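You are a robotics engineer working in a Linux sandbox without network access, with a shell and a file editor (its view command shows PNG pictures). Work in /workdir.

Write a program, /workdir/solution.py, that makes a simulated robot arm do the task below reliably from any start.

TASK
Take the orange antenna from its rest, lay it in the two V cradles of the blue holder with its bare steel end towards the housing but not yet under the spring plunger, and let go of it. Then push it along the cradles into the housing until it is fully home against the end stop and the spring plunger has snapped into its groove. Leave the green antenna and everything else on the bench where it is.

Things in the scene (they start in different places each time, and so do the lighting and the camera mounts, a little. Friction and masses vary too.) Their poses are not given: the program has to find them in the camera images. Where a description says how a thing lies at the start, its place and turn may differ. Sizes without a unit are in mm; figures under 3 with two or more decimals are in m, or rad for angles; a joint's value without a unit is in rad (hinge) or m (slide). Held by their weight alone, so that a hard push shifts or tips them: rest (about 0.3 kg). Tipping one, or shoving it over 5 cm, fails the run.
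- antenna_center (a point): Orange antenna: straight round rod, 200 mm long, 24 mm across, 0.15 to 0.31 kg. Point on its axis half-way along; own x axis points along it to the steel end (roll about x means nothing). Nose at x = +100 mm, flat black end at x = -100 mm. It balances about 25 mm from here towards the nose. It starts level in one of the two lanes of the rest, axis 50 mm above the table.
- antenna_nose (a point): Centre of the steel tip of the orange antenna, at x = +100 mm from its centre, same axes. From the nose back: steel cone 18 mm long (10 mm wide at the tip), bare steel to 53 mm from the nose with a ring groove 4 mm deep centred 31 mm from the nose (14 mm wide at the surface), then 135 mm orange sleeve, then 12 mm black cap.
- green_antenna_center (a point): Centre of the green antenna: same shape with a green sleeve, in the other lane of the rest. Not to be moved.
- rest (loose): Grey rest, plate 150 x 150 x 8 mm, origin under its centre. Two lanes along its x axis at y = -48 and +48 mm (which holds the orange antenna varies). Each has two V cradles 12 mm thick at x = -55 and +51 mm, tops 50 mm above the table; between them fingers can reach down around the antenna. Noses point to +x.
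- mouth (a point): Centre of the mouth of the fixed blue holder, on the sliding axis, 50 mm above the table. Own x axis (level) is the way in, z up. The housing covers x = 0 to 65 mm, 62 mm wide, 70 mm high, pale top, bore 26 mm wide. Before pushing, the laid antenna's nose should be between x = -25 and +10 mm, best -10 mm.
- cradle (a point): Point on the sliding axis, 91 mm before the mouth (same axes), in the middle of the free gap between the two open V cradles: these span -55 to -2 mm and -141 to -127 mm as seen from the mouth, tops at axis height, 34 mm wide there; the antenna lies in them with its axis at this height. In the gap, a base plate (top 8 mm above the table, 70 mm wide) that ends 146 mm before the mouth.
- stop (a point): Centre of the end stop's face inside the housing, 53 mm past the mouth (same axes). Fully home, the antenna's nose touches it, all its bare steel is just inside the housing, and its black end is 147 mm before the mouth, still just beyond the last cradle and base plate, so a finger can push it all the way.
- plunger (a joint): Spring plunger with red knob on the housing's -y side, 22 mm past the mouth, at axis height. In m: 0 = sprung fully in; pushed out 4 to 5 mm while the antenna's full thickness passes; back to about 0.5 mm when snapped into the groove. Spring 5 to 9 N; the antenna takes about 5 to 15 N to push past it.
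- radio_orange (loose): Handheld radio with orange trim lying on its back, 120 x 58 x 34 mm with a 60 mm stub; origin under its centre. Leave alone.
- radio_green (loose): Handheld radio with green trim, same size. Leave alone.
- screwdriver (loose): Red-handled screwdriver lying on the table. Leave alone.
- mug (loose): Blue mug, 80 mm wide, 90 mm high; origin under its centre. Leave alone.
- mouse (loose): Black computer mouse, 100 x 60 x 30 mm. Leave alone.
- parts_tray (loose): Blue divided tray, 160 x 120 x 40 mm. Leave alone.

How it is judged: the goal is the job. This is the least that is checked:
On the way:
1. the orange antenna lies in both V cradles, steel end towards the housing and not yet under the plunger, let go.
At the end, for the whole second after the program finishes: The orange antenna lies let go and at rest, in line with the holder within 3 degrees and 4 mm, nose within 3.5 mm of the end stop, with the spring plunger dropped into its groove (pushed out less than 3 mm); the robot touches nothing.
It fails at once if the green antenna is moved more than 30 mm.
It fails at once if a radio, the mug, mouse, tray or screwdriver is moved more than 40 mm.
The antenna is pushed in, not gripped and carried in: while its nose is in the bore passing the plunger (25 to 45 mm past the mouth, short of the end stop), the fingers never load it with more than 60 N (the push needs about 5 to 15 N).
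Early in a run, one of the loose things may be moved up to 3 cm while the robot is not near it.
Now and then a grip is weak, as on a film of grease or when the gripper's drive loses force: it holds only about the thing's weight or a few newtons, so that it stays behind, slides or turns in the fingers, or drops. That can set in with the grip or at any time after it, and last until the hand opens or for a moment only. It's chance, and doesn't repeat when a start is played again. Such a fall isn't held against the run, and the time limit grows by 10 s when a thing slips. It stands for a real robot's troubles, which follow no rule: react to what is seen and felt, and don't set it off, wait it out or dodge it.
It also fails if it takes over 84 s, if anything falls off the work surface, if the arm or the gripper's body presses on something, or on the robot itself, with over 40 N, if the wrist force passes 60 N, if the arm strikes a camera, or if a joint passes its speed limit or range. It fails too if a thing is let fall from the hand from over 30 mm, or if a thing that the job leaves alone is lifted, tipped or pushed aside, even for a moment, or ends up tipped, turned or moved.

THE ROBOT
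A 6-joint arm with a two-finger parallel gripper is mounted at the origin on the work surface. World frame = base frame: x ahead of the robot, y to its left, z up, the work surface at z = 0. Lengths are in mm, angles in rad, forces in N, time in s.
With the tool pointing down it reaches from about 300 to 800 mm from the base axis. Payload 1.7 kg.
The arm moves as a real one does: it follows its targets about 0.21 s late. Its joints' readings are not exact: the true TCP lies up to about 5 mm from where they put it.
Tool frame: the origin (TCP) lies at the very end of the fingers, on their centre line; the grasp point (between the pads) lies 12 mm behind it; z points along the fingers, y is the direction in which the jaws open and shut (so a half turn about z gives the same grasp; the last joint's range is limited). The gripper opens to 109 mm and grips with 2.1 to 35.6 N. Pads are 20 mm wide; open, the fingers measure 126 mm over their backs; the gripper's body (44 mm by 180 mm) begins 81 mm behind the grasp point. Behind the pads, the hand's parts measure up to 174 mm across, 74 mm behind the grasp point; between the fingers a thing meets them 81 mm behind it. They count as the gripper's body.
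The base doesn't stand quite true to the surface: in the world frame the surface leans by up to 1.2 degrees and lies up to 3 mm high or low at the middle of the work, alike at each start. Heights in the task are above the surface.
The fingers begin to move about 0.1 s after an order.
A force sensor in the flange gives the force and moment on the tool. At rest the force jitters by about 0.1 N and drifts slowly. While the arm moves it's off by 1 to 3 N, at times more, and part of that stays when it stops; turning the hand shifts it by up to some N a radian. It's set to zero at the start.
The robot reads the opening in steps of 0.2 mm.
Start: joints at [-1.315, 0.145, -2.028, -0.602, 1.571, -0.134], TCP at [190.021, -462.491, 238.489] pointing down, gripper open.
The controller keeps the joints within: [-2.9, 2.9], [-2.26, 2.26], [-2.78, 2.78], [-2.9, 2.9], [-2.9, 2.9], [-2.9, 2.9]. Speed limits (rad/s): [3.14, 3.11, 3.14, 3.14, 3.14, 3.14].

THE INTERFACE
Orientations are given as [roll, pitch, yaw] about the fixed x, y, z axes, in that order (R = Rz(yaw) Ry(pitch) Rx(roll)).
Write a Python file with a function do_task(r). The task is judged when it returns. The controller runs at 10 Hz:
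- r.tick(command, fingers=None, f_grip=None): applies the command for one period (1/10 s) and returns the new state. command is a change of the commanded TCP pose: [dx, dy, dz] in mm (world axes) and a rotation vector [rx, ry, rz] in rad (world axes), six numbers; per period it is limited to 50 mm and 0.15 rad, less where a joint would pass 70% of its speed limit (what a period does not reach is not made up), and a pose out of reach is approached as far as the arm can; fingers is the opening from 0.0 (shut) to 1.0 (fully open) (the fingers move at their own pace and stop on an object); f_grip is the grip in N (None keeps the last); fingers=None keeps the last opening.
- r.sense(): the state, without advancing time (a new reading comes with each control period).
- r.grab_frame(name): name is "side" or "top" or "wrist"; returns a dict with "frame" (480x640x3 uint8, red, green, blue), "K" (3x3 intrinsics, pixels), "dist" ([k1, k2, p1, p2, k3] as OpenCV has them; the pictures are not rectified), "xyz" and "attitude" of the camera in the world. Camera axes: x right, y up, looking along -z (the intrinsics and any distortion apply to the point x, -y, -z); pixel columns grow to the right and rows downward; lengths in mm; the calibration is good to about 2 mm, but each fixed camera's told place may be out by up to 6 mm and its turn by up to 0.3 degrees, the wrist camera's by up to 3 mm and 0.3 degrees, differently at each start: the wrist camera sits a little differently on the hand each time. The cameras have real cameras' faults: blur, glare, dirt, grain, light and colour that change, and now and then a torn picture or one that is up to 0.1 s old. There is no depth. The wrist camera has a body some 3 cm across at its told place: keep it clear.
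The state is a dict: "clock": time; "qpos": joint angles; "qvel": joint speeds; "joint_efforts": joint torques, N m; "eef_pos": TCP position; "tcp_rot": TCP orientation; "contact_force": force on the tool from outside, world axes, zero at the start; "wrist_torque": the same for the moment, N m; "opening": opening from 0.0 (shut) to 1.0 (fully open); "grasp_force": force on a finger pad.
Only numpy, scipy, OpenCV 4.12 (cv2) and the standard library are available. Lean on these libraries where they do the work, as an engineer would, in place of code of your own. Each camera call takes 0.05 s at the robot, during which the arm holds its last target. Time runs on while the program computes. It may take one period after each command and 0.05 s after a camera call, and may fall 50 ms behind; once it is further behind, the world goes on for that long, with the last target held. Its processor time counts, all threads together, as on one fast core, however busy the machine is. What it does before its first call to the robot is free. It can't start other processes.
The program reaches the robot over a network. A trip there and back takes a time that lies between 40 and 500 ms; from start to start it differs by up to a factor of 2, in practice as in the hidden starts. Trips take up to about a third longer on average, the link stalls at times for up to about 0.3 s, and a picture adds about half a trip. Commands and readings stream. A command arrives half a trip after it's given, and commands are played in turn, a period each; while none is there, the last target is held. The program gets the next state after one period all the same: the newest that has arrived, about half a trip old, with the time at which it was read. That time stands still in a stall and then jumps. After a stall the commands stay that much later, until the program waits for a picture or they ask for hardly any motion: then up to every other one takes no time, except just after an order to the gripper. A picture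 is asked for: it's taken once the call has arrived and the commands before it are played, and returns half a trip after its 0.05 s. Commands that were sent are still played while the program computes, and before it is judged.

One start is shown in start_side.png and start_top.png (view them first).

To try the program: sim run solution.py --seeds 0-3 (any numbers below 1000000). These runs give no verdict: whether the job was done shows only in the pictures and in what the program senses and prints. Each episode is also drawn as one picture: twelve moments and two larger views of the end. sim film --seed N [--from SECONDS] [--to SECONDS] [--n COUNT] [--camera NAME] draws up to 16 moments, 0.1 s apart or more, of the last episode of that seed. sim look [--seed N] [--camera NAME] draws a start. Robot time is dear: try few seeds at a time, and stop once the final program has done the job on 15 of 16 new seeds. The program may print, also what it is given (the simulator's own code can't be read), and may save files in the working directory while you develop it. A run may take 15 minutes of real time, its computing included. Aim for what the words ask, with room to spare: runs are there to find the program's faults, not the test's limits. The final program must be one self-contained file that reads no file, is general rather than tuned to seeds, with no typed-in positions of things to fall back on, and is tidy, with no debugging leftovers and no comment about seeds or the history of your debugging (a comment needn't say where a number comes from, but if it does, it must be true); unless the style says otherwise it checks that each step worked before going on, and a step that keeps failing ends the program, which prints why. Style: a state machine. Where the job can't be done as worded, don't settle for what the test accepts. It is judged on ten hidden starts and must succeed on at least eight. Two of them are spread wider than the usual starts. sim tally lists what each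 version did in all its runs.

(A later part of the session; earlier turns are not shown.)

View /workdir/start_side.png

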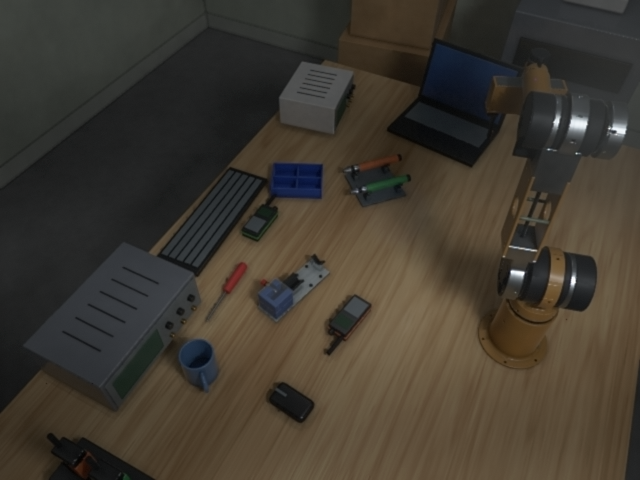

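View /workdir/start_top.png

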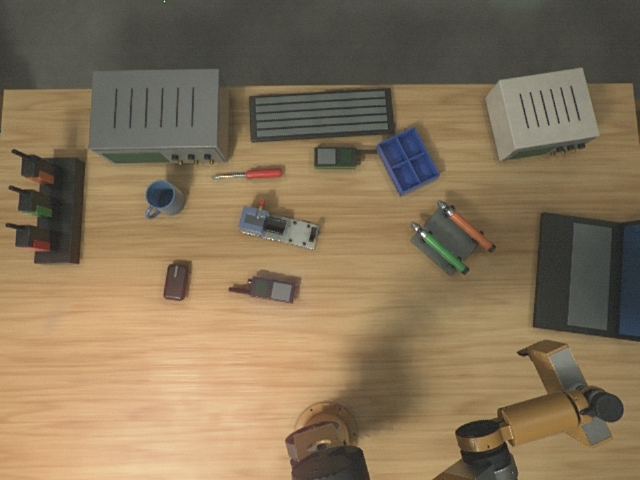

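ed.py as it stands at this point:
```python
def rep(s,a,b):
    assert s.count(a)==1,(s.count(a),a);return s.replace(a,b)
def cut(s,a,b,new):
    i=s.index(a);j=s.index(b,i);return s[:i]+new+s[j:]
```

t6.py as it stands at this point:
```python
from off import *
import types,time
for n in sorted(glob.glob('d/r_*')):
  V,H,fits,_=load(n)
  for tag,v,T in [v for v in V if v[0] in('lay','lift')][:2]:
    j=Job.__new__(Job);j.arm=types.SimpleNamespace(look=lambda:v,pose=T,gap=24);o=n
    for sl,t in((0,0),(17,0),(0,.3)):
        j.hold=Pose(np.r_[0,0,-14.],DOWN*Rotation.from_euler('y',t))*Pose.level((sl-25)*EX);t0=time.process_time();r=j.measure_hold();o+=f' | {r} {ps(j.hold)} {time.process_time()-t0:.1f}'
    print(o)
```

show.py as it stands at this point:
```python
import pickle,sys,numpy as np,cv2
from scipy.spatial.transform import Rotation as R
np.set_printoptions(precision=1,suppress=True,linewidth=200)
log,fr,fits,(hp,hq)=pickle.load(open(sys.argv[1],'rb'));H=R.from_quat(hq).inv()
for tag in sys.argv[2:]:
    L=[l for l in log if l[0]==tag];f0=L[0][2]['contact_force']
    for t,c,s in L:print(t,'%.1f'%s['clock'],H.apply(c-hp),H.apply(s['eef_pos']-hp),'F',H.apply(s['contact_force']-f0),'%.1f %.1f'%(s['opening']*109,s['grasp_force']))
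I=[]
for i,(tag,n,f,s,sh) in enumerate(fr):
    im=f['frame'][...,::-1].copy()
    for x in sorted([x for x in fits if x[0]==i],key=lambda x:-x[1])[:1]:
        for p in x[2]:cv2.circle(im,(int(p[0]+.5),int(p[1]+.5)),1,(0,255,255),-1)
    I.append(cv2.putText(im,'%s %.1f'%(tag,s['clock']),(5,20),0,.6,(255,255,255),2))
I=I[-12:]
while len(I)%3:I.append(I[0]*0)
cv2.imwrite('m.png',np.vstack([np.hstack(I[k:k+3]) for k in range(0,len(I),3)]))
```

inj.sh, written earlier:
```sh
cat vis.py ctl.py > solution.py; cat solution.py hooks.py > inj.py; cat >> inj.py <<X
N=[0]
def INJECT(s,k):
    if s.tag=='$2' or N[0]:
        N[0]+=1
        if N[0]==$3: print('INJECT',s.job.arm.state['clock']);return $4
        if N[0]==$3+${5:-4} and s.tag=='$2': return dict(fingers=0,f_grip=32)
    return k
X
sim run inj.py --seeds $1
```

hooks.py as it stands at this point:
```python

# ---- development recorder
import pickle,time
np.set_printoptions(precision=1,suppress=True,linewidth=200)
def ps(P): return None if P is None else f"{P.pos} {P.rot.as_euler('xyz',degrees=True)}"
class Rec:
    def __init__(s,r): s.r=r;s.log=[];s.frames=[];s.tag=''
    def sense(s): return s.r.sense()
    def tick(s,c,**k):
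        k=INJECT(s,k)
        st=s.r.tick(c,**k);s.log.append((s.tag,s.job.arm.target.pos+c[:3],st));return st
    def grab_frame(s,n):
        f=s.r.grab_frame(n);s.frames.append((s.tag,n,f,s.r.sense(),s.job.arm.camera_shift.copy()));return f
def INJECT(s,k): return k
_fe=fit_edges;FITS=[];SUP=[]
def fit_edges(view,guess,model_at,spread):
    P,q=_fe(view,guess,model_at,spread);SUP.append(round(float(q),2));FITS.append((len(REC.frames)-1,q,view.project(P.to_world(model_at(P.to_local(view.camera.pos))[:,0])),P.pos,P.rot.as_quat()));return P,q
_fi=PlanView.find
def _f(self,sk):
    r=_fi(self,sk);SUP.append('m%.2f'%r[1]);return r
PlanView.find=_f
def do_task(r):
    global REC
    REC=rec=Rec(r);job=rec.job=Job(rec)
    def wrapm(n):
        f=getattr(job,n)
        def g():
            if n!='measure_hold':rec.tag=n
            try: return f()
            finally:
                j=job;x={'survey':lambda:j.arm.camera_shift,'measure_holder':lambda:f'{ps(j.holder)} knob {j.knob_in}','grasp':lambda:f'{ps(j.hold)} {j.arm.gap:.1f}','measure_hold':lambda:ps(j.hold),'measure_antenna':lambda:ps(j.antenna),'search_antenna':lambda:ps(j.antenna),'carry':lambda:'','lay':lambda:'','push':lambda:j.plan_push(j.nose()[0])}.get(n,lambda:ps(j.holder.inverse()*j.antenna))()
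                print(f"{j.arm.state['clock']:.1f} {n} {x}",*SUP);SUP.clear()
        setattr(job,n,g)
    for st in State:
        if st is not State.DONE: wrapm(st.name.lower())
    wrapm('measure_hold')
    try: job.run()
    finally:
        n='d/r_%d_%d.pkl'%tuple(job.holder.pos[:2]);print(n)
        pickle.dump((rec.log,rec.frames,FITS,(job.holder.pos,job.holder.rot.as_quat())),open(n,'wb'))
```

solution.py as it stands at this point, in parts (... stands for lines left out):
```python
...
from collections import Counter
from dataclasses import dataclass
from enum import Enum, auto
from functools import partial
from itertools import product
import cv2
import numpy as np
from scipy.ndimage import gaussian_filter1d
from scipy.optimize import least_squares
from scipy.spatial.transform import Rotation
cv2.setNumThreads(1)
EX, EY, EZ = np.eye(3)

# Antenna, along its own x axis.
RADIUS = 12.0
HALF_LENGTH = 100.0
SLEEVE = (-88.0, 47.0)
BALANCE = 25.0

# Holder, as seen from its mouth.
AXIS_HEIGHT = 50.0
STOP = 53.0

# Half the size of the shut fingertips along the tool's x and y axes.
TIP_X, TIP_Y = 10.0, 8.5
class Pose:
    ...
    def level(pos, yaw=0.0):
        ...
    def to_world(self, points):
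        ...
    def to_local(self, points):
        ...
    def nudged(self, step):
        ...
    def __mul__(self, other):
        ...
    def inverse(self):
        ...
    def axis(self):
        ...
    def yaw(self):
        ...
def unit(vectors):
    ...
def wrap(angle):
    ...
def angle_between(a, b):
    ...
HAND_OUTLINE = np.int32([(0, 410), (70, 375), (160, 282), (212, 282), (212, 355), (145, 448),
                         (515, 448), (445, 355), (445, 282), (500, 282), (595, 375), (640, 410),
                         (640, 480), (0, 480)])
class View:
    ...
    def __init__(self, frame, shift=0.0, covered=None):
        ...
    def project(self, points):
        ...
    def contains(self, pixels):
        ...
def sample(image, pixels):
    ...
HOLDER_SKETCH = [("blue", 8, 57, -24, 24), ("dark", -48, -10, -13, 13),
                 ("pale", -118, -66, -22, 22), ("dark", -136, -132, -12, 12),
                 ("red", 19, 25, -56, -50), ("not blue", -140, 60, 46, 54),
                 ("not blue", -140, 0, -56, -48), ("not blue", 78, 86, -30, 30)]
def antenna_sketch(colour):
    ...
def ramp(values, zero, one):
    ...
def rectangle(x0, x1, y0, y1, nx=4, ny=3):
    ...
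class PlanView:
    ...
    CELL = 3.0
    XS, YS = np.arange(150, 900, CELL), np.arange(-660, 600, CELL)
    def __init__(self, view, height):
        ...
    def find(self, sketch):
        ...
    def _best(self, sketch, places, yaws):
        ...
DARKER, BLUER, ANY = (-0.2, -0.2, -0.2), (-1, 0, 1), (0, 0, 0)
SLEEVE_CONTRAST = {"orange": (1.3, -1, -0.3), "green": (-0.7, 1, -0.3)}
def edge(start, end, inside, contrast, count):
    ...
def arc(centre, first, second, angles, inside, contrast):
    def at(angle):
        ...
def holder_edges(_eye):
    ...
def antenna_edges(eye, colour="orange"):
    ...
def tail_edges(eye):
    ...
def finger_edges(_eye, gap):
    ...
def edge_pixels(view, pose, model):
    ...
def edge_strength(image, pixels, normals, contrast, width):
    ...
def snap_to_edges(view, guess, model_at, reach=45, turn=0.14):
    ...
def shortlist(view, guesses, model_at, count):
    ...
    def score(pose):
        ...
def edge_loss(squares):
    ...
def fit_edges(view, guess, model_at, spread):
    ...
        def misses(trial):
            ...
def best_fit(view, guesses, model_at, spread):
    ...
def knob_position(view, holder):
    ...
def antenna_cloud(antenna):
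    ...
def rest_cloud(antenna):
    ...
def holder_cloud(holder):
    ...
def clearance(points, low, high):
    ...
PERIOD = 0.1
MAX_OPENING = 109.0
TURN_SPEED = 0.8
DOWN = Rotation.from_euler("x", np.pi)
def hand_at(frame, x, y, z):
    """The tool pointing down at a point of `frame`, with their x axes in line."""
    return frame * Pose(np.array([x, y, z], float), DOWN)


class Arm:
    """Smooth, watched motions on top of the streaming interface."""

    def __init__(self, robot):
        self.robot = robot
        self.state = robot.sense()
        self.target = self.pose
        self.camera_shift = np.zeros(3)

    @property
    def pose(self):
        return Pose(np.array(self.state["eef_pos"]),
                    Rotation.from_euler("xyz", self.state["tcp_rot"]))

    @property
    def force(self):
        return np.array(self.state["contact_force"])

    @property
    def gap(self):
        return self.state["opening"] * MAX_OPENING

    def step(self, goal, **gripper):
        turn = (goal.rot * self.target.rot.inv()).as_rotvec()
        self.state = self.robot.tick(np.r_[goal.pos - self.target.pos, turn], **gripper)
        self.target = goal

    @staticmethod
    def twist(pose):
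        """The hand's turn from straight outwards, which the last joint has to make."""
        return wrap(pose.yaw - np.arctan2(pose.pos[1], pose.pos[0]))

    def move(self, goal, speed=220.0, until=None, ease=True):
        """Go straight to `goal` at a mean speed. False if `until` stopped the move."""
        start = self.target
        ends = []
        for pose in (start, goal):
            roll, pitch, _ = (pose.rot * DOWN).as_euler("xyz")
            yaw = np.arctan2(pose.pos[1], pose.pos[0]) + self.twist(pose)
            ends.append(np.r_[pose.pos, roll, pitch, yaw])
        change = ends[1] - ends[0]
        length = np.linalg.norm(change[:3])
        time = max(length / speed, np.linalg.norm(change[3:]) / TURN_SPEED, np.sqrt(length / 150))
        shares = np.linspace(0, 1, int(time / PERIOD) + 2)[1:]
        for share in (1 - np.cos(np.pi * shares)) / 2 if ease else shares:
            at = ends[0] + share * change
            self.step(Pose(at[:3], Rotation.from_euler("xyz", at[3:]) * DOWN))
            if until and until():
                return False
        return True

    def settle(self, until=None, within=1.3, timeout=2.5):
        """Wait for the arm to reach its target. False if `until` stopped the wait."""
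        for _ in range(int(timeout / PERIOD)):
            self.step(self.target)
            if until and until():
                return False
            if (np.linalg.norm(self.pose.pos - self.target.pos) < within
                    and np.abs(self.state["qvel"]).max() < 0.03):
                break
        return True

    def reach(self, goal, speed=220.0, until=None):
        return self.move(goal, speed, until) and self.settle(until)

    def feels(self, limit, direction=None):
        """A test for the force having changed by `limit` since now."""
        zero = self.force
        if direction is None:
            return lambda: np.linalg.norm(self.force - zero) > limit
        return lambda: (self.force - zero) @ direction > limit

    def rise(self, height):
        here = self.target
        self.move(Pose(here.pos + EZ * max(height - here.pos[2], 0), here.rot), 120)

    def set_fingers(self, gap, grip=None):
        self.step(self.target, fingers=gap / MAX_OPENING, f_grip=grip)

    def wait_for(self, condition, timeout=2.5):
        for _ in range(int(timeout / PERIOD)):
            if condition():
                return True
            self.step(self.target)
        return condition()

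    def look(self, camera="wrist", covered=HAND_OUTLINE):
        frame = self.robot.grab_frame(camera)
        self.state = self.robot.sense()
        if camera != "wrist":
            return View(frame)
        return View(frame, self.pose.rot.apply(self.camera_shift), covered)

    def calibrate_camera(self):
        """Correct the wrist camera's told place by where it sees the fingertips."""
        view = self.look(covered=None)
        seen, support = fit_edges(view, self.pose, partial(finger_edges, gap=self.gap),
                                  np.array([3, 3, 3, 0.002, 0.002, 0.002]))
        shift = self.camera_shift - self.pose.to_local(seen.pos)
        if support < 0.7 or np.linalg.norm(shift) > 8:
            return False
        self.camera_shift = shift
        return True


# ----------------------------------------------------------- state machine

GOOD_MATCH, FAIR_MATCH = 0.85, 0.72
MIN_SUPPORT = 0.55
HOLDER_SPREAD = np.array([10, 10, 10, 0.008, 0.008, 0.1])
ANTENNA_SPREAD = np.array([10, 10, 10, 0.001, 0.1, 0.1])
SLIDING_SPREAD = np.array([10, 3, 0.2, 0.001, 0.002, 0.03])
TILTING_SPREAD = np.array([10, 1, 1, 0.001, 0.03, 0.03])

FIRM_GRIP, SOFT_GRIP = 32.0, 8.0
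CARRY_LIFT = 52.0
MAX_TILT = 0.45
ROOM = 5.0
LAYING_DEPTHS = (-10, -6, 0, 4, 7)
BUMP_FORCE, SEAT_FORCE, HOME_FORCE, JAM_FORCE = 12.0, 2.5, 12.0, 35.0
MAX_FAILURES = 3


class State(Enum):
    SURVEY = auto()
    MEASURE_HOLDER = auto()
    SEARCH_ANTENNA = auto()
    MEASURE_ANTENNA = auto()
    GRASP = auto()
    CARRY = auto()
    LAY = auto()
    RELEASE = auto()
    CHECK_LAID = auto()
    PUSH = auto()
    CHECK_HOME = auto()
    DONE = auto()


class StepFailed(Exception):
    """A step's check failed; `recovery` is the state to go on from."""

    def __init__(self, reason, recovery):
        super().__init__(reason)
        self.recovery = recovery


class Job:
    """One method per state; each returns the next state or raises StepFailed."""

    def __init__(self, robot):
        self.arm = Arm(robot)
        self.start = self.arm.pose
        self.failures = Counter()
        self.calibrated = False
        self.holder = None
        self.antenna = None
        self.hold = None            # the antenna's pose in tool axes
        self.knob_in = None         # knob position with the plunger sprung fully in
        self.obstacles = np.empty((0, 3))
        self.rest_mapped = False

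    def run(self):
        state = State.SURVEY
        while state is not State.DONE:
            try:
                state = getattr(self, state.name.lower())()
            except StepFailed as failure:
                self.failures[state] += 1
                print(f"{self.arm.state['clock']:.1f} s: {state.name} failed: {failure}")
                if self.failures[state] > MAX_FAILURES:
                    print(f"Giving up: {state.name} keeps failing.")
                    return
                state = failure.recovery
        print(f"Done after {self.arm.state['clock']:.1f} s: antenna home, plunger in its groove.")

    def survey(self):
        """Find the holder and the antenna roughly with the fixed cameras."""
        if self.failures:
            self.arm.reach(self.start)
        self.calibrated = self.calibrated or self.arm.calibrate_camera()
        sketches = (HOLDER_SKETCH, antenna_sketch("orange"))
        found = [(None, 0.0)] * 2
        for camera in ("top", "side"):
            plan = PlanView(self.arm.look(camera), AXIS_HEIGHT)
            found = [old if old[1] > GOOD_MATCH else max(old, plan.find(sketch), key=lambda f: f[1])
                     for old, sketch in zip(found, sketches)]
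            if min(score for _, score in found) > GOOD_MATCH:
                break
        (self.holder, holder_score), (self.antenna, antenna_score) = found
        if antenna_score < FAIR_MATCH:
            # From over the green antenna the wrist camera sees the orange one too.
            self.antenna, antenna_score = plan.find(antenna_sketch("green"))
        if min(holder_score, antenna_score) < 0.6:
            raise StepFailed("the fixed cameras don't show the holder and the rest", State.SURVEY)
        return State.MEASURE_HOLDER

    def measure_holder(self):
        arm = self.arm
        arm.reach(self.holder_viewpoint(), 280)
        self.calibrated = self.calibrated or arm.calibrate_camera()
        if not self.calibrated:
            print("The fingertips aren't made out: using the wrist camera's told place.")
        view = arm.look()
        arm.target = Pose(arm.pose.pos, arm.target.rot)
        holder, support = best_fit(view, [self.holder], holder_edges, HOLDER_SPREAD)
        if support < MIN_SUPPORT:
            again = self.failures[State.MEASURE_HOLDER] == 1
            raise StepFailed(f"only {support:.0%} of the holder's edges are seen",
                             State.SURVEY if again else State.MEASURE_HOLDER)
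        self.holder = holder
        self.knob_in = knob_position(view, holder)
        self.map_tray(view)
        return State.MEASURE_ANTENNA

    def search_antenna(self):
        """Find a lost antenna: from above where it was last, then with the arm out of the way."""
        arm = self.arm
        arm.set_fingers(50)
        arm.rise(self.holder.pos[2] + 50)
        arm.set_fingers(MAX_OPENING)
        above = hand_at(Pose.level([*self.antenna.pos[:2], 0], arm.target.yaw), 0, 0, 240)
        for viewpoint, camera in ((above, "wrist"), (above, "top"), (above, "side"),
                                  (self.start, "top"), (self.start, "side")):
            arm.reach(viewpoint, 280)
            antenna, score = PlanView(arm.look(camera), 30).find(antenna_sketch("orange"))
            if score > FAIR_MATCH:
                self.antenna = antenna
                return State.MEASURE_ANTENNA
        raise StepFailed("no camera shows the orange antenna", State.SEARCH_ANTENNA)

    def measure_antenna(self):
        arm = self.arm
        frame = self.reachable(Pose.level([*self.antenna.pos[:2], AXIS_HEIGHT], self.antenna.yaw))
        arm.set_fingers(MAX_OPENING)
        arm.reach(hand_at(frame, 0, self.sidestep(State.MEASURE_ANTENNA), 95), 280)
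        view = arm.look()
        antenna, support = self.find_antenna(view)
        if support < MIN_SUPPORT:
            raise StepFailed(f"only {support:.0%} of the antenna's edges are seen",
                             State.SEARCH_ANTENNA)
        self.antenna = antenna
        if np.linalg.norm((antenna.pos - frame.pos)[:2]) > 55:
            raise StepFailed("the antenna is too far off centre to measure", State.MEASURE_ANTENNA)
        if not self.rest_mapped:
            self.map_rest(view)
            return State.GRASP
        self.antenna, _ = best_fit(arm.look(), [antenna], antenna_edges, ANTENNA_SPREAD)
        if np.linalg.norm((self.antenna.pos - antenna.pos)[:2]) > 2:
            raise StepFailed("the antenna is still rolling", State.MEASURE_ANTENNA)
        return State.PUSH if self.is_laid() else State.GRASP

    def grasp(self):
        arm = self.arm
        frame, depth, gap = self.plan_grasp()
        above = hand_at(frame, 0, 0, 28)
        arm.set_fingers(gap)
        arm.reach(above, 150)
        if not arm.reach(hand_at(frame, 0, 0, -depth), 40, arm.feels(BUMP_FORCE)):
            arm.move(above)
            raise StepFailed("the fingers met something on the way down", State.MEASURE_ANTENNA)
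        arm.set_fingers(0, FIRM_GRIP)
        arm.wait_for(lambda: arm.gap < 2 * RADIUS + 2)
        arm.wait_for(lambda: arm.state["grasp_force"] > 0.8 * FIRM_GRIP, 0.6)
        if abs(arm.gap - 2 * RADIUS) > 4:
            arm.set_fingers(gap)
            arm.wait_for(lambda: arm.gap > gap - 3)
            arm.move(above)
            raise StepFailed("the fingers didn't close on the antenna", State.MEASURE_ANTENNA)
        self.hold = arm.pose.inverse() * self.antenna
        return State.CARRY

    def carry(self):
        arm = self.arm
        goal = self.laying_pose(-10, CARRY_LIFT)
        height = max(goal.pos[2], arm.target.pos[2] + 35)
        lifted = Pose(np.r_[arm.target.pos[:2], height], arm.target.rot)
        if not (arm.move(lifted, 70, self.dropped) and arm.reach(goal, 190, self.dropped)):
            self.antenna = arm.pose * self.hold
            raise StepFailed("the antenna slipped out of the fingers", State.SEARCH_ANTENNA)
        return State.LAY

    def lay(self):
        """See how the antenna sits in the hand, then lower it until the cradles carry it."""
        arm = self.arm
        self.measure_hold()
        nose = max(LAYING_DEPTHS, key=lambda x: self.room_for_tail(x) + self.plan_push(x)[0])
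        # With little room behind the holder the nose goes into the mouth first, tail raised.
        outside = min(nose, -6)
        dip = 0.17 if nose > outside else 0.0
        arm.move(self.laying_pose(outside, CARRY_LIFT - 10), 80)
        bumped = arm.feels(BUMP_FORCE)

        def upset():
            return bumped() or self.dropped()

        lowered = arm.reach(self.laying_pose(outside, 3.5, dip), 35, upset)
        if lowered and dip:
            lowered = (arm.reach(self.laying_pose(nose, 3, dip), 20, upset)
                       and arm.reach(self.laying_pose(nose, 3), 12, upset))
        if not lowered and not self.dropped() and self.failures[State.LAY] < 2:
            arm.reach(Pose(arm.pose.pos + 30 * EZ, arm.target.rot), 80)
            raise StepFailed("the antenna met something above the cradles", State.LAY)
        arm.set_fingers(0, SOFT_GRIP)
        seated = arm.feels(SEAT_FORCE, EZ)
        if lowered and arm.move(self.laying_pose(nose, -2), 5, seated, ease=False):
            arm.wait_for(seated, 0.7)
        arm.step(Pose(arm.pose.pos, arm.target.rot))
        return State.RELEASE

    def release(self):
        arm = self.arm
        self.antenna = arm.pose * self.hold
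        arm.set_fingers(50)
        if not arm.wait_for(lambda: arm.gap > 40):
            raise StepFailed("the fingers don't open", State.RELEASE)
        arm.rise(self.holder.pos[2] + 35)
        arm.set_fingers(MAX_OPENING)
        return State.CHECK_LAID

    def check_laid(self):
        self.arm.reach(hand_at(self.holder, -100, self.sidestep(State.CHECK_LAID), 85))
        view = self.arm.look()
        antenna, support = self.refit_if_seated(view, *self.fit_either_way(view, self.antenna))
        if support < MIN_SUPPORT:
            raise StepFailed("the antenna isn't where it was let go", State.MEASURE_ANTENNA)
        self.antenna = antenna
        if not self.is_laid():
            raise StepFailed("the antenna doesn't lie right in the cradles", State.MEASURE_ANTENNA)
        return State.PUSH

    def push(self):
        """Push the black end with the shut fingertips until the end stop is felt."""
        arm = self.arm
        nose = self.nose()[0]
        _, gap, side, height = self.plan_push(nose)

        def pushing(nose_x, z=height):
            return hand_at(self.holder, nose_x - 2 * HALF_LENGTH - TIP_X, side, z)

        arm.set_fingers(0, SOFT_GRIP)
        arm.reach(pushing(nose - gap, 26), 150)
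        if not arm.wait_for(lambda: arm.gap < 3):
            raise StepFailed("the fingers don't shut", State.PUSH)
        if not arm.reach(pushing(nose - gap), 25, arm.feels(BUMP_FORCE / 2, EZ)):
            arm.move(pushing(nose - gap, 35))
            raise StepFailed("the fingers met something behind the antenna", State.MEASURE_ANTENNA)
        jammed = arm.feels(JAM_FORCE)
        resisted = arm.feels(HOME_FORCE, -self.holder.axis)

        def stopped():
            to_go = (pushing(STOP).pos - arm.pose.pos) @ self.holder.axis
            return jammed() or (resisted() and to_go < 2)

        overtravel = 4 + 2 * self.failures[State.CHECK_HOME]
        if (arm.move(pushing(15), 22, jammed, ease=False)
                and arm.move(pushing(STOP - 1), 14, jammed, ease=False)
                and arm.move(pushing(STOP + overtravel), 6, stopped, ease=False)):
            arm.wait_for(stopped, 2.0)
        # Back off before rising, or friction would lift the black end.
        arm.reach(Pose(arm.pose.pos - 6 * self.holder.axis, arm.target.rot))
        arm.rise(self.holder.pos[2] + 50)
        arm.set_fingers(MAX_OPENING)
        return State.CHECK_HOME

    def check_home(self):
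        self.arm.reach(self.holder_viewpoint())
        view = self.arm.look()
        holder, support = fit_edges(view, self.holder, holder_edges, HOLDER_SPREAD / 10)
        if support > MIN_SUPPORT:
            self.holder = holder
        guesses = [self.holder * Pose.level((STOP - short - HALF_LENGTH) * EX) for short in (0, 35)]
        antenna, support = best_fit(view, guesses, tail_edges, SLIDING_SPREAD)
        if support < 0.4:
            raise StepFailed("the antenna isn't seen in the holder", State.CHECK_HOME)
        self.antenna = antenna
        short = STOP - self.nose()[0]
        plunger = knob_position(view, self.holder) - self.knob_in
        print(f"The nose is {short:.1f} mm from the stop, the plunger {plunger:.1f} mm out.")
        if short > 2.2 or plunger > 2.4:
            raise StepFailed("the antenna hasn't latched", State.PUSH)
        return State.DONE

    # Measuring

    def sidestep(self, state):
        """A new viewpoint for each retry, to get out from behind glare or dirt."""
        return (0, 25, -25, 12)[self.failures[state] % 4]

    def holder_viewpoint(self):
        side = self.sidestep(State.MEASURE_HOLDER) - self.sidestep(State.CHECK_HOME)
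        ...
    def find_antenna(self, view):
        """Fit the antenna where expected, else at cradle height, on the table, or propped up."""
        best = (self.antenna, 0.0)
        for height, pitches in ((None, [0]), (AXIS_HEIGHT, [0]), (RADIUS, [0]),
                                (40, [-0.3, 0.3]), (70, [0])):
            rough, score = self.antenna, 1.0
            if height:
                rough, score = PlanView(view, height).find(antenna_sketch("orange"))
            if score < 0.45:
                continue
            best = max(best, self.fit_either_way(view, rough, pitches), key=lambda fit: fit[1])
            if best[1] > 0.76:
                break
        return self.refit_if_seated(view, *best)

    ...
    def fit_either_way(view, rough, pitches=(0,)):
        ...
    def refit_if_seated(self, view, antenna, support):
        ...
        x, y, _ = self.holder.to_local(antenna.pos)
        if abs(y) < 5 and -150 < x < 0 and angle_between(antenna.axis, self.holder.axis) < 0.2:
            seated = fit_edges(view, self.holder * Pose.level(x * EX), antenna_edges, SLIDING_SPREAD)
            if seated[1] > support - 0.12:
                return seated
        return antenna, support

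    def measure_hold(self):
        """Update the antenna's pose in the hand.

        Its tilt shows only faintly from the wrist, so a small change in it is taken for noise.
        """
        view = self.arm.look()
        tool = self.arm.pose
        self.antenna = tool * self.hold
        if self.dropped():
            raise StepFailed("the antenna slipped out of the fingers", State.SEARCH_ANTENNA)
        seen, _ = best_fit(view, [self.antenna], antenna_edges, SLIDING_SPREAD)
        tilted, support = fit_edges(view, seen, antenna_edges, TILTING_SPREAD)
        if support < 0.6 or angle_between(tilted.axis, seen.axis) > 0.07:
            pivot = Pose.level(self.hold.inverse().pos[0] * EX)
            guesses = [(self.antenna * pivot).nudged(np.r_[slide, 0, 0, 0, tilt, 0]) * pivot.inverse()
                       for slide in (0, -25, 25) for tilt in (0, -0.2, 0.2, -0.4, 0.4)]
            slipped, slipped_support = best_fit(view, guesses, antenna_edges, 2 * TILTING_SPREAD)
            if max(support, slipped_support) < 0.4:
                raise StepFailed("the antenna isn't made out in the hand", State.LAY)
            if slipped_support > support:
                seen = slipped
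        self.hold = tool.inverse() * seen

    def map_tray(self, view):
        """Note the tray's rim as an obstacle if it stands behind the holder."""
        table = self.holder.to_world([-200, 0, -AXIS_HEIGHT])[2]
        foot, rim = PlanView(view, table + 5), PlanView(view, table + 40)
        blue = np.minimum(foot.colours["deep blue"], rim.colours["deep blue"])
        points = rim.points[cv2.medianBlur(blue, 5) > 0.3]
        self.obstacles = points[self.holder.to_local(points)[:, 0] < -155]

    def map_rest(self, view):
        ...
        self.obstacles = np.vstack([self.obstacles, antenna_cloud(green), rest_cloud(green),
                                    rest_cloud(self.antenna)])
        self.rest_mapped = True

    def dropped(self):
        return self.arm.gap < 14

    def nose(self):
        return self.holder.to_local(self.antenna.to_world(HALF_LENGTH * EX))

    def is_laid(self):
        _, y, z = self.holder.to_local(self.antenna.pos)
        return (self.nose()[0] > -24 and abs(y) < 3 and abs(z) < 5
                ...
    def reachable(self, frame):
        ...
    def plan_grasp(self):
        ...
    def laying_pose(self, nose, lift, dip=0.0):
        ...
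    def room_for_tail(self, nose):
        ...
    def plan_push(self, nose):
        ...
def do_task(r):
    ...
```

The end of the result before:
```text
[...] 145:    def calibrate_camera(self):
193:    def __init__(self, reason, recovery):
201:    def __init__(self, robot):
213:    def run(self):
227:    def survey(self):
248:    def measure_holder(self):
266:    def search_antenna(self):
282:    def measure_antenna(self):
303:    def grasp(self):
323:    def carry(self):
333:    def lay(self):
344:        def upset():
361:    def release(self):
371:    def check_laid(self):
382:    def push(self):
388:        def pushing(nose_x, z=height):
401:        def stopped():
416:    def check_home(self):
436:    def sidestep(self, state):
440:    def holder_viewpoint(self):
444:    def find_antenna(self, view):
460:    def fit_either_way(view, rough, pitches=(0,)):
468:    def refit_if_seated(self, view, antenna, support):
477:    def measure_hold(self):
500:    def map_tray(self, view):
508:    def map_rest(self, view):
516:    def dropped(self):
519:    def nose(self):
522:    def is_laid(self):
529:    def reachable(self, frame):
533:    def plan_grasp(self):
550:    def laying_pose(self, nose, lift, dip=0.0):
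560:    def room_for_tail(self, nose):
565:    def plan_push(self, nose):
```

```bash
cd /workdir; cat > e1.py <<'E'
from ed import *
s=open('ctl.py').read()
s=cut(s,"    def measure_hold","    def map_tray",'''    def measure_hold(self):
        """Update the antenna's pose in the hand; returns whether it has kept its place there.

        Its tilt shows only faintly from the wrist, so a small change in it is taken for noise.
        """
        view = self.arm.look()
        self.check_held()
        tool = self.arm.pose
        before = tool * self.hold
        seen, _ = best_fit(view, [before], antenna_edges, SLIDING_SPREAD)
        tilted, support = fit_edges(view, seen, antenna_edges, TILTING_SPREAD)
        if support < 0.6 or angle_between(tilted.axis, before.axis) > 0.07:
            pivot = self.hold.inverse().pos * EX
            guesses = [before.nudged(np.r_[pivot, 0, tilt, 0]) * Pose.level(slide * EX - pivot)
                       for slide in range(-30, 31, 6) for tilt in np.linspace(-0.96, 0.96, 17)]
            slipped, support = max([(seen, support)] + [
                fit_edges(view, guess, antenna_edges, SLIPPED_SPREAD)
                for guess in shortlist(view, guesses, antenna_edges, 6)], key=lambda fit: fit[1])
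            seen = slipped if support > 0.45 else before
        self.hold = tool.inverse() * seen
        return (support > 0.45 and angle_between(seen.axis, before.axis) < 0.16
                and np.linalg.norm(seen.pos - before.pos) < 8)

''')
s=rep(s,"TILTING_SPREAD = ","SLIPPED_SPREAD = np.array([10, 2, 4, 0.001, 0.05, 0.02])\nTILTING_SPREAD = ")
s=rep(s,"    def nose(self)",'''    def check_held(self):
        if self.dropped():
            self.antenna = self.arm.pose * self.hold
            raise StepFailed("the antenna slipped out of the fingers", State.SEARCH_ANTENNA)

    def nose(self)''')
s=rep(s,"    CARRY = auto()","    LIFT = auto()\n    PUT_BACK = auto()\n    CARRY = auto()")
s=cut(s,"        return State.CARRY","    def lay(",'''        self.grasp_pose = arm.target
        return State.LIFT

    def lift(self):
        arm = self.arm
        lifted = max(self.laying_pose(-10, CARRY_LIFT).pos[2], arm.target.pos[2] + 35)
        arm.reach(Pose(np.r_[arm.target.pos[:2], lifted], arm.target.rot), 70, self.dropped)
        self.check_held()
        firm = self.measure_hold() and arm.wait_for(
            lambda: arm.state["grasp_force"] > FIRM_GRIP / 3, 0.2)
        if not firm and self.failures[State.LIFT] < 2:
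            raise StepFailed("the grip is weak", State.PUT_BACK)
        return State.CARRY

    def put_back(self):
        """Set the antenna down where it was picked up, to take it afresh."""
        arm = self.arm
        arm.set_fingers(0, SOFT_GRIP)
        if not arm.reach(self.grasp_pose, 40, arm.feels(BUMP_FORCE, EZ)):
            arm.halt()
        self.let_go()
        return State.MEASURE_ANTENNA

    def carry(self):
        self.arm.reach(self.laying_pose(-10, CARRY_LIFT), 190, self.dropped)
        self.check_held()
        return State.LAY

''')
s=cut(s,"    def release(self)","    def check_laid",'''    def release(self):
        self.antenna = self.arm.pose * self.hold
        if not self.let_go():
            raise StepFailed("the fingers don't open", State.RELEASE)
        return State.CHECK_LAID

''')
s=rep(s,"    # Measuring\n",'''    # Handling and measuring

    def let_go(self):
        """Open the fingers a little and draw them up, clear of the antenna."""
        arm = self.arm
        arm.set_fingers(44)
        if not arm.wait_for(lambda: arm.gap > 36):
            return False
        arm.rise(self.holder.pos[2] + 35)
        arm.set_fingers(MAX_OPENING)
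        return True
''')
s=rep(s,"        arm.step(Pose(arm.pose.pos, arm.target.rot))\n","        arm.halt()\n")
s=rep(s,"    def rise(self",'''    def halt(self):
        """Take back whatever the commands have run ahead of the arm."""
        self.step(Pose(self.pose.pos, self.target.rot))

    def rise(self''')
s=rep(s,'''        self.measure_hold()
        nose =''','''        if not self.measure_hold():
            arm.set_fingers(0, SOFT_GRIP)       # so that the cradles can turn it level
        nose =''')
s=rep(s,"        self.knob_in = None ","        self.grasp_pose = None\n        self.knob_in = None ")
s=rep(s,'''        antenna, support = self.refit_if_seated(view, *self.fit_either_way(view, self.antenna))
''','''        expected = self.holder * Pose.level(self.holder.to_local(self.antenna.pos) * EX)
        antenna, support = self.refit_if_seated(view, *self.fit_either_way(view, expected))
''')
open('ctl.py','w').write(s)
E
python3 e1.py && cat vis.py ctl.py > solution.py && python3 t6.py | grep -E '639|531|423|599' && sed -i 's/^BALANCE = 25.0/BALANCE = 13.0/' vis.py && sed -i "s/'carry':lambda:''/'carry':lambda:'','lift':lambda:'','put_back':lambda:''/" hooks.py && sh inj.sh 12 carry 2 "dict(f_grip=2.1)" 60
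```

```text
Traceback (most recent call last):
  File "/workdir/e1.py", line 35, in <module>
    s=cut(s,"        return State.CARRY","    def lay(",'''        self.grasp_pose = arm.target
  File "/workdir/ed.py", line 4, in cut
    i=s.index(a);j=s.index(b,i);return s[:i]+new+s[j:]
ValueError: substring not found
```

```bash
cd /workdir; sed -i 's/cut(s,"    def measure_hold",/cut(s,"    def measure_hold(",/' e1.py; python3 e1.py && cat vis.py ctl.py > solution.py && python3 t6.py | grep -E '639|531|423|599' && sed -i 's/^BALANCE = 25.0/BALANCE = 13.0/' vis.py && sed -i "s/'carry':lambda:''/'carry':lambda:'','lift':lambda:'','put_back':lambda:''/" hooks.py && sh inj.sh 12 carry 2 "dict(f_grip=2.1)" 60
```

```text
d/r_423_167.pkl | True [-25.   0. -14.] [180.    0.   -0.3] 0.1 | False [-24.9   0.  -14.4] [180.    0.   -0.3] 0.1 | False [-23.7   0.2 -10.8] [180.    5.1  -0.3] 0.4
d/r_531_175.pkl | True [-22.5   1.2 -10.7] [180.    9.   -0.1] 0.4 | False [-22.    1.2  -9.1] [180.   10.9  -0.1] 0.5 | False [-22.3   1.2  -9.8] [180.   10.   -0.1] 0.5
d/r_599_83.pkl | True [-24.9  -0.4 -14. ] [-180.     0.     0.1] 0.1 | False [-24.7  -0.4 -14.3] [180.   -0.    0.2] 0.1 | False [-25.1  -0.2  -9.4] [180.    3.3  -0. ] 0.5
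d/r_639_136.pkl | False [-25.   0. -14.] [180.   0.   0.] 0.5 | False [ -8.   0. -14.] [180.   0.   0.] 0.4 | False [-23.9   0.  -21.4] [180.  -17.2   0. ] 0.5
seed 12: ran (37.19 s, 0.97 s of it while the program computed)
  peaks (forces smoothed over 0.04 s; joint_speed as a share of its limit): {'wrist_N': 18.7, 'joint_speed': 0.24}
  printed:
    0.6 survey [-0.3  0.3  1.1] 1.0 m0.99 m0.93
    5.3 measure_holder [639.5 136.3  54. ] [ 0.3 -0.6 79.1] knob 47.0 0.91
    8.1 measure_antenna [ 536.2 -283.3   46.1] [-0.   0.8 21.8] 0.92 0.66 0.86 0.0
    11.7 grasp [-13.    0.  -14.2] [-180.    -0.9   -0. ] 23.4
    13.5 measure_hold [-13.2   0.1 -14.1] [-180.   -1.    0.] 0.84 0.81
    13.5 lift 
    INJECT 13.6917
    16.0 carry 
    16.3 measure_hold [-13.4  -0.1 -14.3] [-180.    -0.9    0.3] 0.78 0.85
    20.1 lay 
    21.3 release [-110.    -0.1   -1.6] [-0.  -0.1 -0. ]
    23.0 check_laid [-109.9   -0.1   -0.1] [-0. -0. -0.] 0.87 0.62 0.88
    33.7 push (5.0, 9, 0, -7)
    The nose is -0.0 mm from the stop, the plunger 0.8 mm out.
    35.7 check_home [-47.    0.4  -0. ] [-0.  -0.   0.2] 0.85 0.92 0.91
    Done after 35.7 s: antenna home, plunger in its groove.
    d/r_639_136.pkl
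seed 12 drawn, picture: /workdir/pics/film_23_12.png
1 run
```

```bash
cd /workdir; sed -i 's/^BALANCE = 13.0/BALANCE = 13.0      # measured with the wrist sensor; gripped at 25 it is tail-heavy/' vis.py; sh inj.sh 13 lift 1 "dict(f_grip=2.1)" 60; sh inj.sh 14 carry 14 "dict(fingers=.3)";  sh inj.sh 21 carry 7 "dict(fingers=.3)"
```

```text
seed 13: ran (46.43 s, 1.55 s of it while the program computed)
  peaks (forces smoothed over 0.04 s; joint_speed as a share of its limit): {'wrist_N': 17.79, 'joint_speed': 0.24}
  printed:
    0.5 survey [ 0.7 -1.6  0.9] 1.0 m0.99 m0.96
    4.9 measure_holder [567.1 123.   51.5] [ 0.1 -0.5 81.8] knob 47.0 0.96
    7.4 measure_antenna [ 525.4 -176.2   47.2] [ 0.   0.9 22. ] 0.84 0.6 0.89 0.16
    11.2 grasp [-12.8   0.4 -14.4] [180.  -1.  -0.] 23.4
    INJECT 11.175
    12.8 measure_hold [-13.4   0.  -11.6] [180.    3.6  -0.2] 0.84 0.59 0.33 0.42 0.83 0.43 0.61 0.77
    13.4 lift 
    13.4 s: LIFT failed: the grip is weak
    16.6 put_back 
    18.7 measure_antenna [ 525.5 -176.2   47.5] [ 0.   0.6 21.9] 0.83 0.62 0.84
    22.4 grasp [-12.8   0.4 -14.4] [180.   -0.7   0. ] 23.4
    24.3 measure_hold [-13.2  -0.1 -14.4] [180.   -0.7   0.1] 0.78 0.77
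    24.3 lift 
    26.4 carry 
    26.7 measure_hold [-13.5   0.2 -14.4] [180.   -0.7  -0.1] 0.8 0.91
    30.0 lay 
    31.1 release [-109.9    0.1   -0.2] [-0.  -0.1  0. ]
    32.6 check_laid [-109.9    0.1    0.1] [0. 0. 0.] 0.92 0.77 0.9
    43.2 push (5.0, 9, 0, -7)
    The nose is 0.8 mm from the stop, the plunger 1.0 mm out.
    44.9 check_home [-47.8   0.5   0. ] [-0.  -0.   0.5] 0.85 0.94 0.91
    Done after 44.9 s: antenna home, plunger in its groove.
    d/r_567_123.pkl
seed 13 drawn, picture: /workdir/pics/film_24_13.png
1 run
seed 14: ran (52.64 s, 1.47 s of it while the program computed)
  peaks (forces smoothed over 0.04 s; joint_speed as a share of its limit): {'wrist_N': 16.54, 'joint_speed': 0.48}
  printed:
    0.5 survey [ 1.9 -0.7  0.1] 1.0 m1.00 m0.99
    5.5 measure_holder [570.8  51.3  52.9] [ -0.2  -1.1 107.1] knob 47.5 0.97
    8.3 measure_antenna [ 494.6 -328.6   46.7] [-0.  -0.9 26.4] 0.93 0.69 0.14 0.91
    11.7 grasp [-13.    0.  -13.7] [-180.     0.7    0. ] 23.4
    13.3 measure_hold [-12.7  -0.  -13.6] [-180.     0.7   -0.1] 0.81 0.88
    13.3 lift 
    INJECT 14.6833
    15.6 carry 
    15.6 s: CARRY failed: the antenna slipped out of the fingers
    18.1 search_antenna [ 445.6 -145.3   30. ] [  0.    0.  166.5] m0.80
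    22.3 measure_antenna [ 445.1 -157.1   13.5] [ -0.   -3.5 161.6] 0.77 0.63 0.79
    25.7 grasp [13.2 -0.2 -8. ] [179.9   0.1 180. ] 23.4
    27.8 measure_hold [13.1 -0.2 -8. ] [ 179.9    0.1 -179.8] 0.68 0.87
    27.8 lift 
    29.8 carry 
    30.1 measure_hold [13.5 -0.1 -7.9] [ 179.9    0.  -179.8] 0.68 0.83
    33.0 lay 
    34.0 release [-110.    -0.4    2.3] [-0.2  0.1 -0. ]
    38.8 check_laid [-108.1   -0.1   -0. ] [ 0.  -0.  -0.1] 0.91 0.66 0.91
    49.4 push (5.0, 9, 0, -7)
    The nose is 0.2 mm from the stop, the plunger 0.8 mm out.
    51.1 check_home [-47.2   0.3  -0. ] [-0.  -0.   0.1] 0.9 0.95 0.95
    Done after 51.1 s: antenna home, plunger in its groove.
    d/r_570_51.pkl
seed 14 drawn, picture: /workdir/pics/film_25_14.png
1 run
seed 21: ran (45.44 s, 1.68 s of it while the program computed)
  peaks (forces smoothed over 0.04 s; joint_speed as a share of its limit): {'wrist_N': 14.7, 'joint_speed': 0.21}
  printed:
    0.4 survey [-0.3 -0.3  0.1] 1.0 m1.00 m0.98
    4.8 measure_holder [640.5  52.3  51.9] [ 0.  -1.  76.1] knob 47.5 0.97
    7.4 measure_antenna [ 433.5 -282.3   46.9] [ 0.  -0.4 34.6] 0.94 0.67 0.0 0.9
    11.1 grasp [-12.9   0.4 -14.1] [180.    0.2  -0. ] 23.4
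    12.6 measure_hold [-12.8  -0.3 -14.2] [180.    0.3   0.1] 0.85 0.85
    12.6 lift 
    INJECT 13.3083
    14.2 carry 
    14.2 s: CARRY failed: the antenna slipped out of the fingers
    16.8 search_antenna [ 507.  -203.8   30. ] [ 0.   0.  49.5] m0.83
    19.4 measure_antenna [ 509.8 -207.4   33.8] [ 0.1 13.7 53.1] 0.54 0.61 m0.94 0.88 0.62 0.88
    22.9 grasp [-13.    0.1 -14. ] [-179.9   -0.1   -0. ] 23.4
    24.6 measure_hold [-11.2  -0.2 -14.3] [-179.9   -0.1    0.6] 0.64 0.91
    24.6 lift 
    26.4 carry 
    26.7 measure_hold [-11.7   0.  -14.2] [-179.9   -0.2    0.4] 0.71 0.89
    29.3 lay 
    30.4 release [-110.    -0.1    2.8] [ 0.  -0.1  0. ]
    31.8 check_laid [-111.3    0.1    0.1] [ 0.   0.1 -0. ] 0.87 0.69 0.86
    42.3 push (5.0, 9, 0, -7)
    The nose is 0.6 mm from the stop, the plunger 0.8 mm out.
    44.0 check_home [-47.6   0.1   0. ] [-0.  -0.   0.6] 0.85 0.67 0.66
    Done after 44.0 s: antenna home, plunger in its groove.
    d/r_640_52.pkl
seed 21 drawn, picture: /workdir/pics/film_26_21.png
1 run
```

```bash
cd /workdir; python3 show.py d/r_570_51.pkl; cp m.png m2.png; python3 show.py d/r_640_52.pkl; python3 -c "
import cv2,numpy as np
cv2.imwrite('m.png',cv2.resize(np.hstack([cv2.imread('m2.png'),cv2.imread('m.png')]),None,fx=.5,fy=.5,interpolation=3))"
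```

View /workdir/m.png

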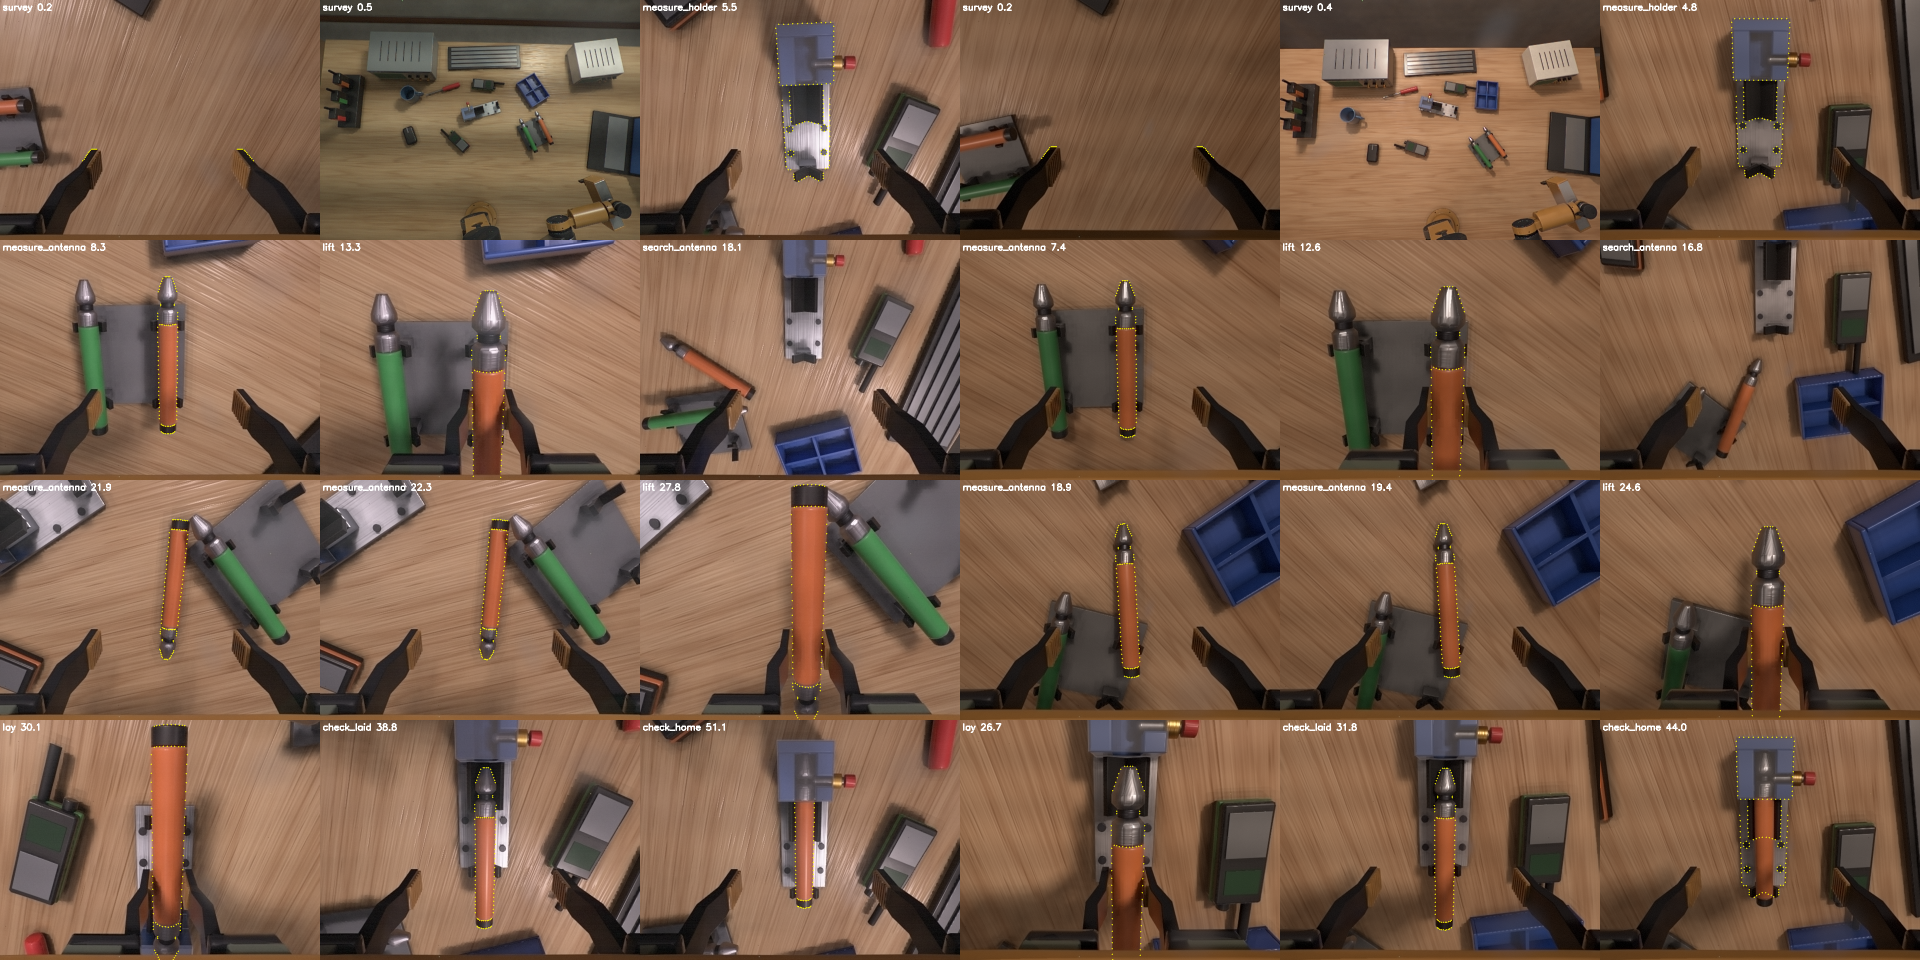

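```bash
cd /workdir; cat > e2.py <<'E'
from ed import *
s=open('ctl.py').read()
s=rep(s,"arm.move(pushing(15), 22","arm.move(pushing(max(15, nose - gap)), 22")
s=rep(s,"np.linalg.norm(shift) > 8","np.linalg.norm(shift) > 6")
s=rep(s,'''        view = arm.look()
        arm.target = Pose(arm.pose.pos, arm.target.rot)
        holder, support = best_fit(view, [self.holder], holder_edges, HOLDER_SPREAD)
''','''        view, holder, support = self.observe(
            lambda view: best_fit(view, [self.holder], holder_edges, HOLDER_SPREAD))
        # The first reading was of a sagging arm; now it stands at the controller's target.
        arm.target = Pose(arm.pose.pos, arm.target.rot)
''')
s=rep(s,'''        arm.set_fingers(50)
        arm.rise(self.holder.pos[2] + 50)
        arm.set_fingers(MAX_OPENING)
''','''        self.clear_hand()
''')
s=rep(s,'''        arm.set_fingers(MAX_OPENING)
        arm.reach(hand_at(frame, 0, self''','''        self.clear_hand()
        arm.reach(hand_at(frame, 0, self''')
s=rep(s,'''        view = arm.look()
        antenna, support = self.find_antenna(view)
''','''        view, antenna, support = self.observe(self.find_antenna)
''')
s=cut(s,"        view = self.arm.look()\n        expected","        if support <",'''        expected = self.holder * Pose.level(self.holder.to_local(self.antenna.pos) * EX)
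        _, antenna, support = self.observe(
            lambda view: self.refit_if_seated(view, *self.fit_either_way(view, expected)))
''')
s=rep(s,'''State.MEASURE_ANTENNA)
        return State.PUSH

''','''State.MEASURE_ANTENNA)
        print(f"The antenna lies in the cradles, its nose at {self.nose()[0]:+.1f} mm.")
        return State.PUSH

''')
s=rep(s,'''        arm.rise(self.holder.pos[2] + 50)
        arm.set_fingers(MAX_OPENING)
''','''        self.clear_hand()
''')
s=cut(s,"    def let_go","    def sidestep",'''    def let_go(self):
        """Open the fingers a little and draw them up, clear of the antenna."""
        self.arm.set_fingers(44)
        opened = self.arm.wait_for(lambda: self.arm.gap > 36)
        if opened:
            self.clear_hand()
        return opened

    def clear_hand(self):
        """Rise above the things on the bench, then open the fingers out of the camera's way."""
        self.arm.rise(self.holder.pos[2] + 35)
        self.arm.set_fingers(MAX_OPENING)

    def observe(self, fit):
        """A wrist picture with the pose and support that `fit` finds; a poor one is retaken."""
        results = []
        for _ in range(2):
            view = self.arm.look()
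            results.append((view, *fit(view)))
            if results[-1][2] > GOOD_SUPPORT:
                break
        return max(results, key=lambda result: result[2])

''')
s=rep(s,'''        here = self.target
        self.move(Pose(here.pos + EZ * max(height - here.pos[2], 0), here.rot), 120)
''','''        if height > self.target.pos[2]:
            self.move(Pose(np.r_[self.target.pos[:2], height], self.target.rot), 120)
''')
s=rep(s,"best[1] > 0.76","best[1] > GOOD_SUPPORT")
s=cut(s,"GOOD_MATCH, FAIR","class State",'''GOOD_MATCH, FAIR_MATCH = 0.85, 0.72         # sketch scores
GOOD_SUPPORT, MIN_SUPPORT = 0.76, 0.52      # shares of a model's edges that are found

# Doubt in a guess: shifts along and turns about the thing's own axes.
HOLDER_SPREAD = np.array([10, 10, 10, 0.008, 0.008, 0.1])
ANTENNA_SPREAD = np.array([10, 10, 10, 0.001, 0.1, 0.1])
SLIDING_SPREAD = np.array([10, 3, 0.2, 0.001, 0.002, 0.03])
TILTING_SPREAD = np.array([10, 1, 1, 0.001, 0.03, 0.03])
SLIPPED_SPREAD = np.array([10, 2, 4, 0.001, 0.05, 0.02])

FIRM_GRIP, SOFT_GRIP = 32.0, 8.0
BUMP_FORCE, SEAT_FORCE, HOME_FORCE, JAM_FORCE = 12.0, 2.5, 12.0, 35.0
CARRY_LIFT = 52.0                           # of the carried antenna above the sliding axis
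MAX_TILT = 0.45                             # of the hand
ROOM = 5.0                                  # clearance wanted from things to be left alone
LAYING_DEPTHS = (-10, -6, 0, 4, 7)          # places for the laid nose, best first
MAX_FAILURES = 3                            # of any one state


''')
open('ctl.py','w').write(s)
E
python3 e2.py && cat vis.py ctl.py > solution.py; awk 'length>100{print FILENAME":"NR": "$0}' solution.py; wc -l solution.py; sim run solution.py --seeds 1000-1007
```

```text
solution.py:893:             seated = fit_edges(view, self.holder * Pose.level(x * EX), antenna_edges, SLIDING_SPREAD)
1004 solution.py
seed 1000: ran (38.32 s, 1.27 s of it while the program computed)
  peaks (forces smoothed over 0.04 s; joint_speed as a share of its limit): {'wrist_N': 22.0, 'joint_speed': 0.28}
  printed:
    The antenna lies in the cradles, its nose at -10.6 mm.
    The nose is 0.4 mm from the stop, the plunger 0.8 mm out.
    Done after 36.8 s: antenna home, plunger in its groove.
seed 1001: ran (35.67 s, 1.03 s of it while the program computed)
  peaks (forces smoothed over 0.04 s; joint_speed as a share of its limit): {'wrist_N': 14.34, 'joint_speed': 0.2}
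  printed:
    The antenna lies in the cradles, its nose at -10.4 mm.
    The nose is 0.5 mm from the stop, the plunger 0.8 mm out.
    Done after 34.2 s: antenna home, plunger in its groove.
seed 1002: ran (37.41 s, 1.12 s of it while the program computed)
  peaks (forces smoothed over 0.04 s; joint_speed as a share of its limit): {'wrist_N': 16.53, 'joint_speed': 0.22}
  printed:
    The antenna lies in the cradles, its nose at -10.7 mm.
    The nose is 1.4 mm from the stop, the plunger 0.8 mm out.
    Done after 35.9 s: antenna home, plunger in its groove.
seed 1003: ran (35.59 s, 1.02 s of it while the program computed)
  peaks (forces smoothed over 0.04 s; joint_speed as a share of its limit): {'wrist_N': 14.31, 'joint_speed': 0.22}
  printed:
    The antenna lies in the cradles, its nose at -10.9 mm.
    The nose is 1.7 mm from the stop, the plunger 0.8 mm out.
    Done after 34.1 s: antenna home, plunger in its groove.
seed 1004: ran (36.48 s, 0.96 s of it while the program computed)
  peaks (forces smoothed over 0.04 s; joint_speed as a share of its limit): {'wrist_N': 14.65, 'joint_speed': 0.21}
  printed:
    The antenna lies in the cradles, its nose at -10.0 mm.
    The nose is 0.6 mm from the stop, the plunger 0.5 mm out.
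    Done after 35.0 s: antenna home, plunger in its groove.
seed 1005: ran (35.78 s, 1.08 s of it while the program computed)
  peaks (forces smoothed over 0.04 s; joint_speed as a share of its limit): {'wrist_N': 16.26, 'joint_speed': 0.22}
  printed:
    The antenna lies in the cradles, its nose at -10.1 mm.
    The nose is 0.5 mm from the stop, the plunger 0.5 mm out.
    Done after 34.3 s: antenna home, plunger in its groove.
seed 1006: ran (36.48 s, 1.14 s of it while the program computed)
  peaks (forces smoothed over 0.04 s; joint_speed as a share of its limit): {'wrist_N': 16.35, 'joint_speed': 0.22}
  printed:
    The antenna lies in the cradles, its nose at -10.3 mm.
    The nose is 1.3 mm from the stop, the plunger 0.8 mm out.
    Done after 35.0 s: antenna home, plunger in its groove.
seed 1007: ran (34.58 s, 1.01 s of it while the program computed)
  peaks (forces smoothed over 0.04 s; joint_speed as a share of its limit): {'wrist_N': 18.83, 'joint_speed': 0.26}
  printed:
    The antenna lies in the cradles, its nose at -10.3 mm.
    The nose is -0.3 mm from the stop, the plunger 0.8 mm out.
    Done after 33.1 s: antenna home, plunger in its groove.
seed 1000 drawn, picture: /workdir/pics/film_34_1000.png
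seed 1001 drawn, picture: /workdir/pics/film_34_1001.png
seed 1002 drawn, picture: /workdir/pics/film_34_1002.png
seed 1003 drawn, picture: /workdir/pics/film_34_1003.png
seed 1004 drawn, picture: /workdir/pics/film_34_1004.png
seed 1005 drawn, picture: /workdir/pics/film_34_1005.png
seed 1006 drawn, picture: /workdir/pics/film_34_1006.png
seed 1007 drawn, picture: /workdir/pics/film_34_1007.png
8 run
```

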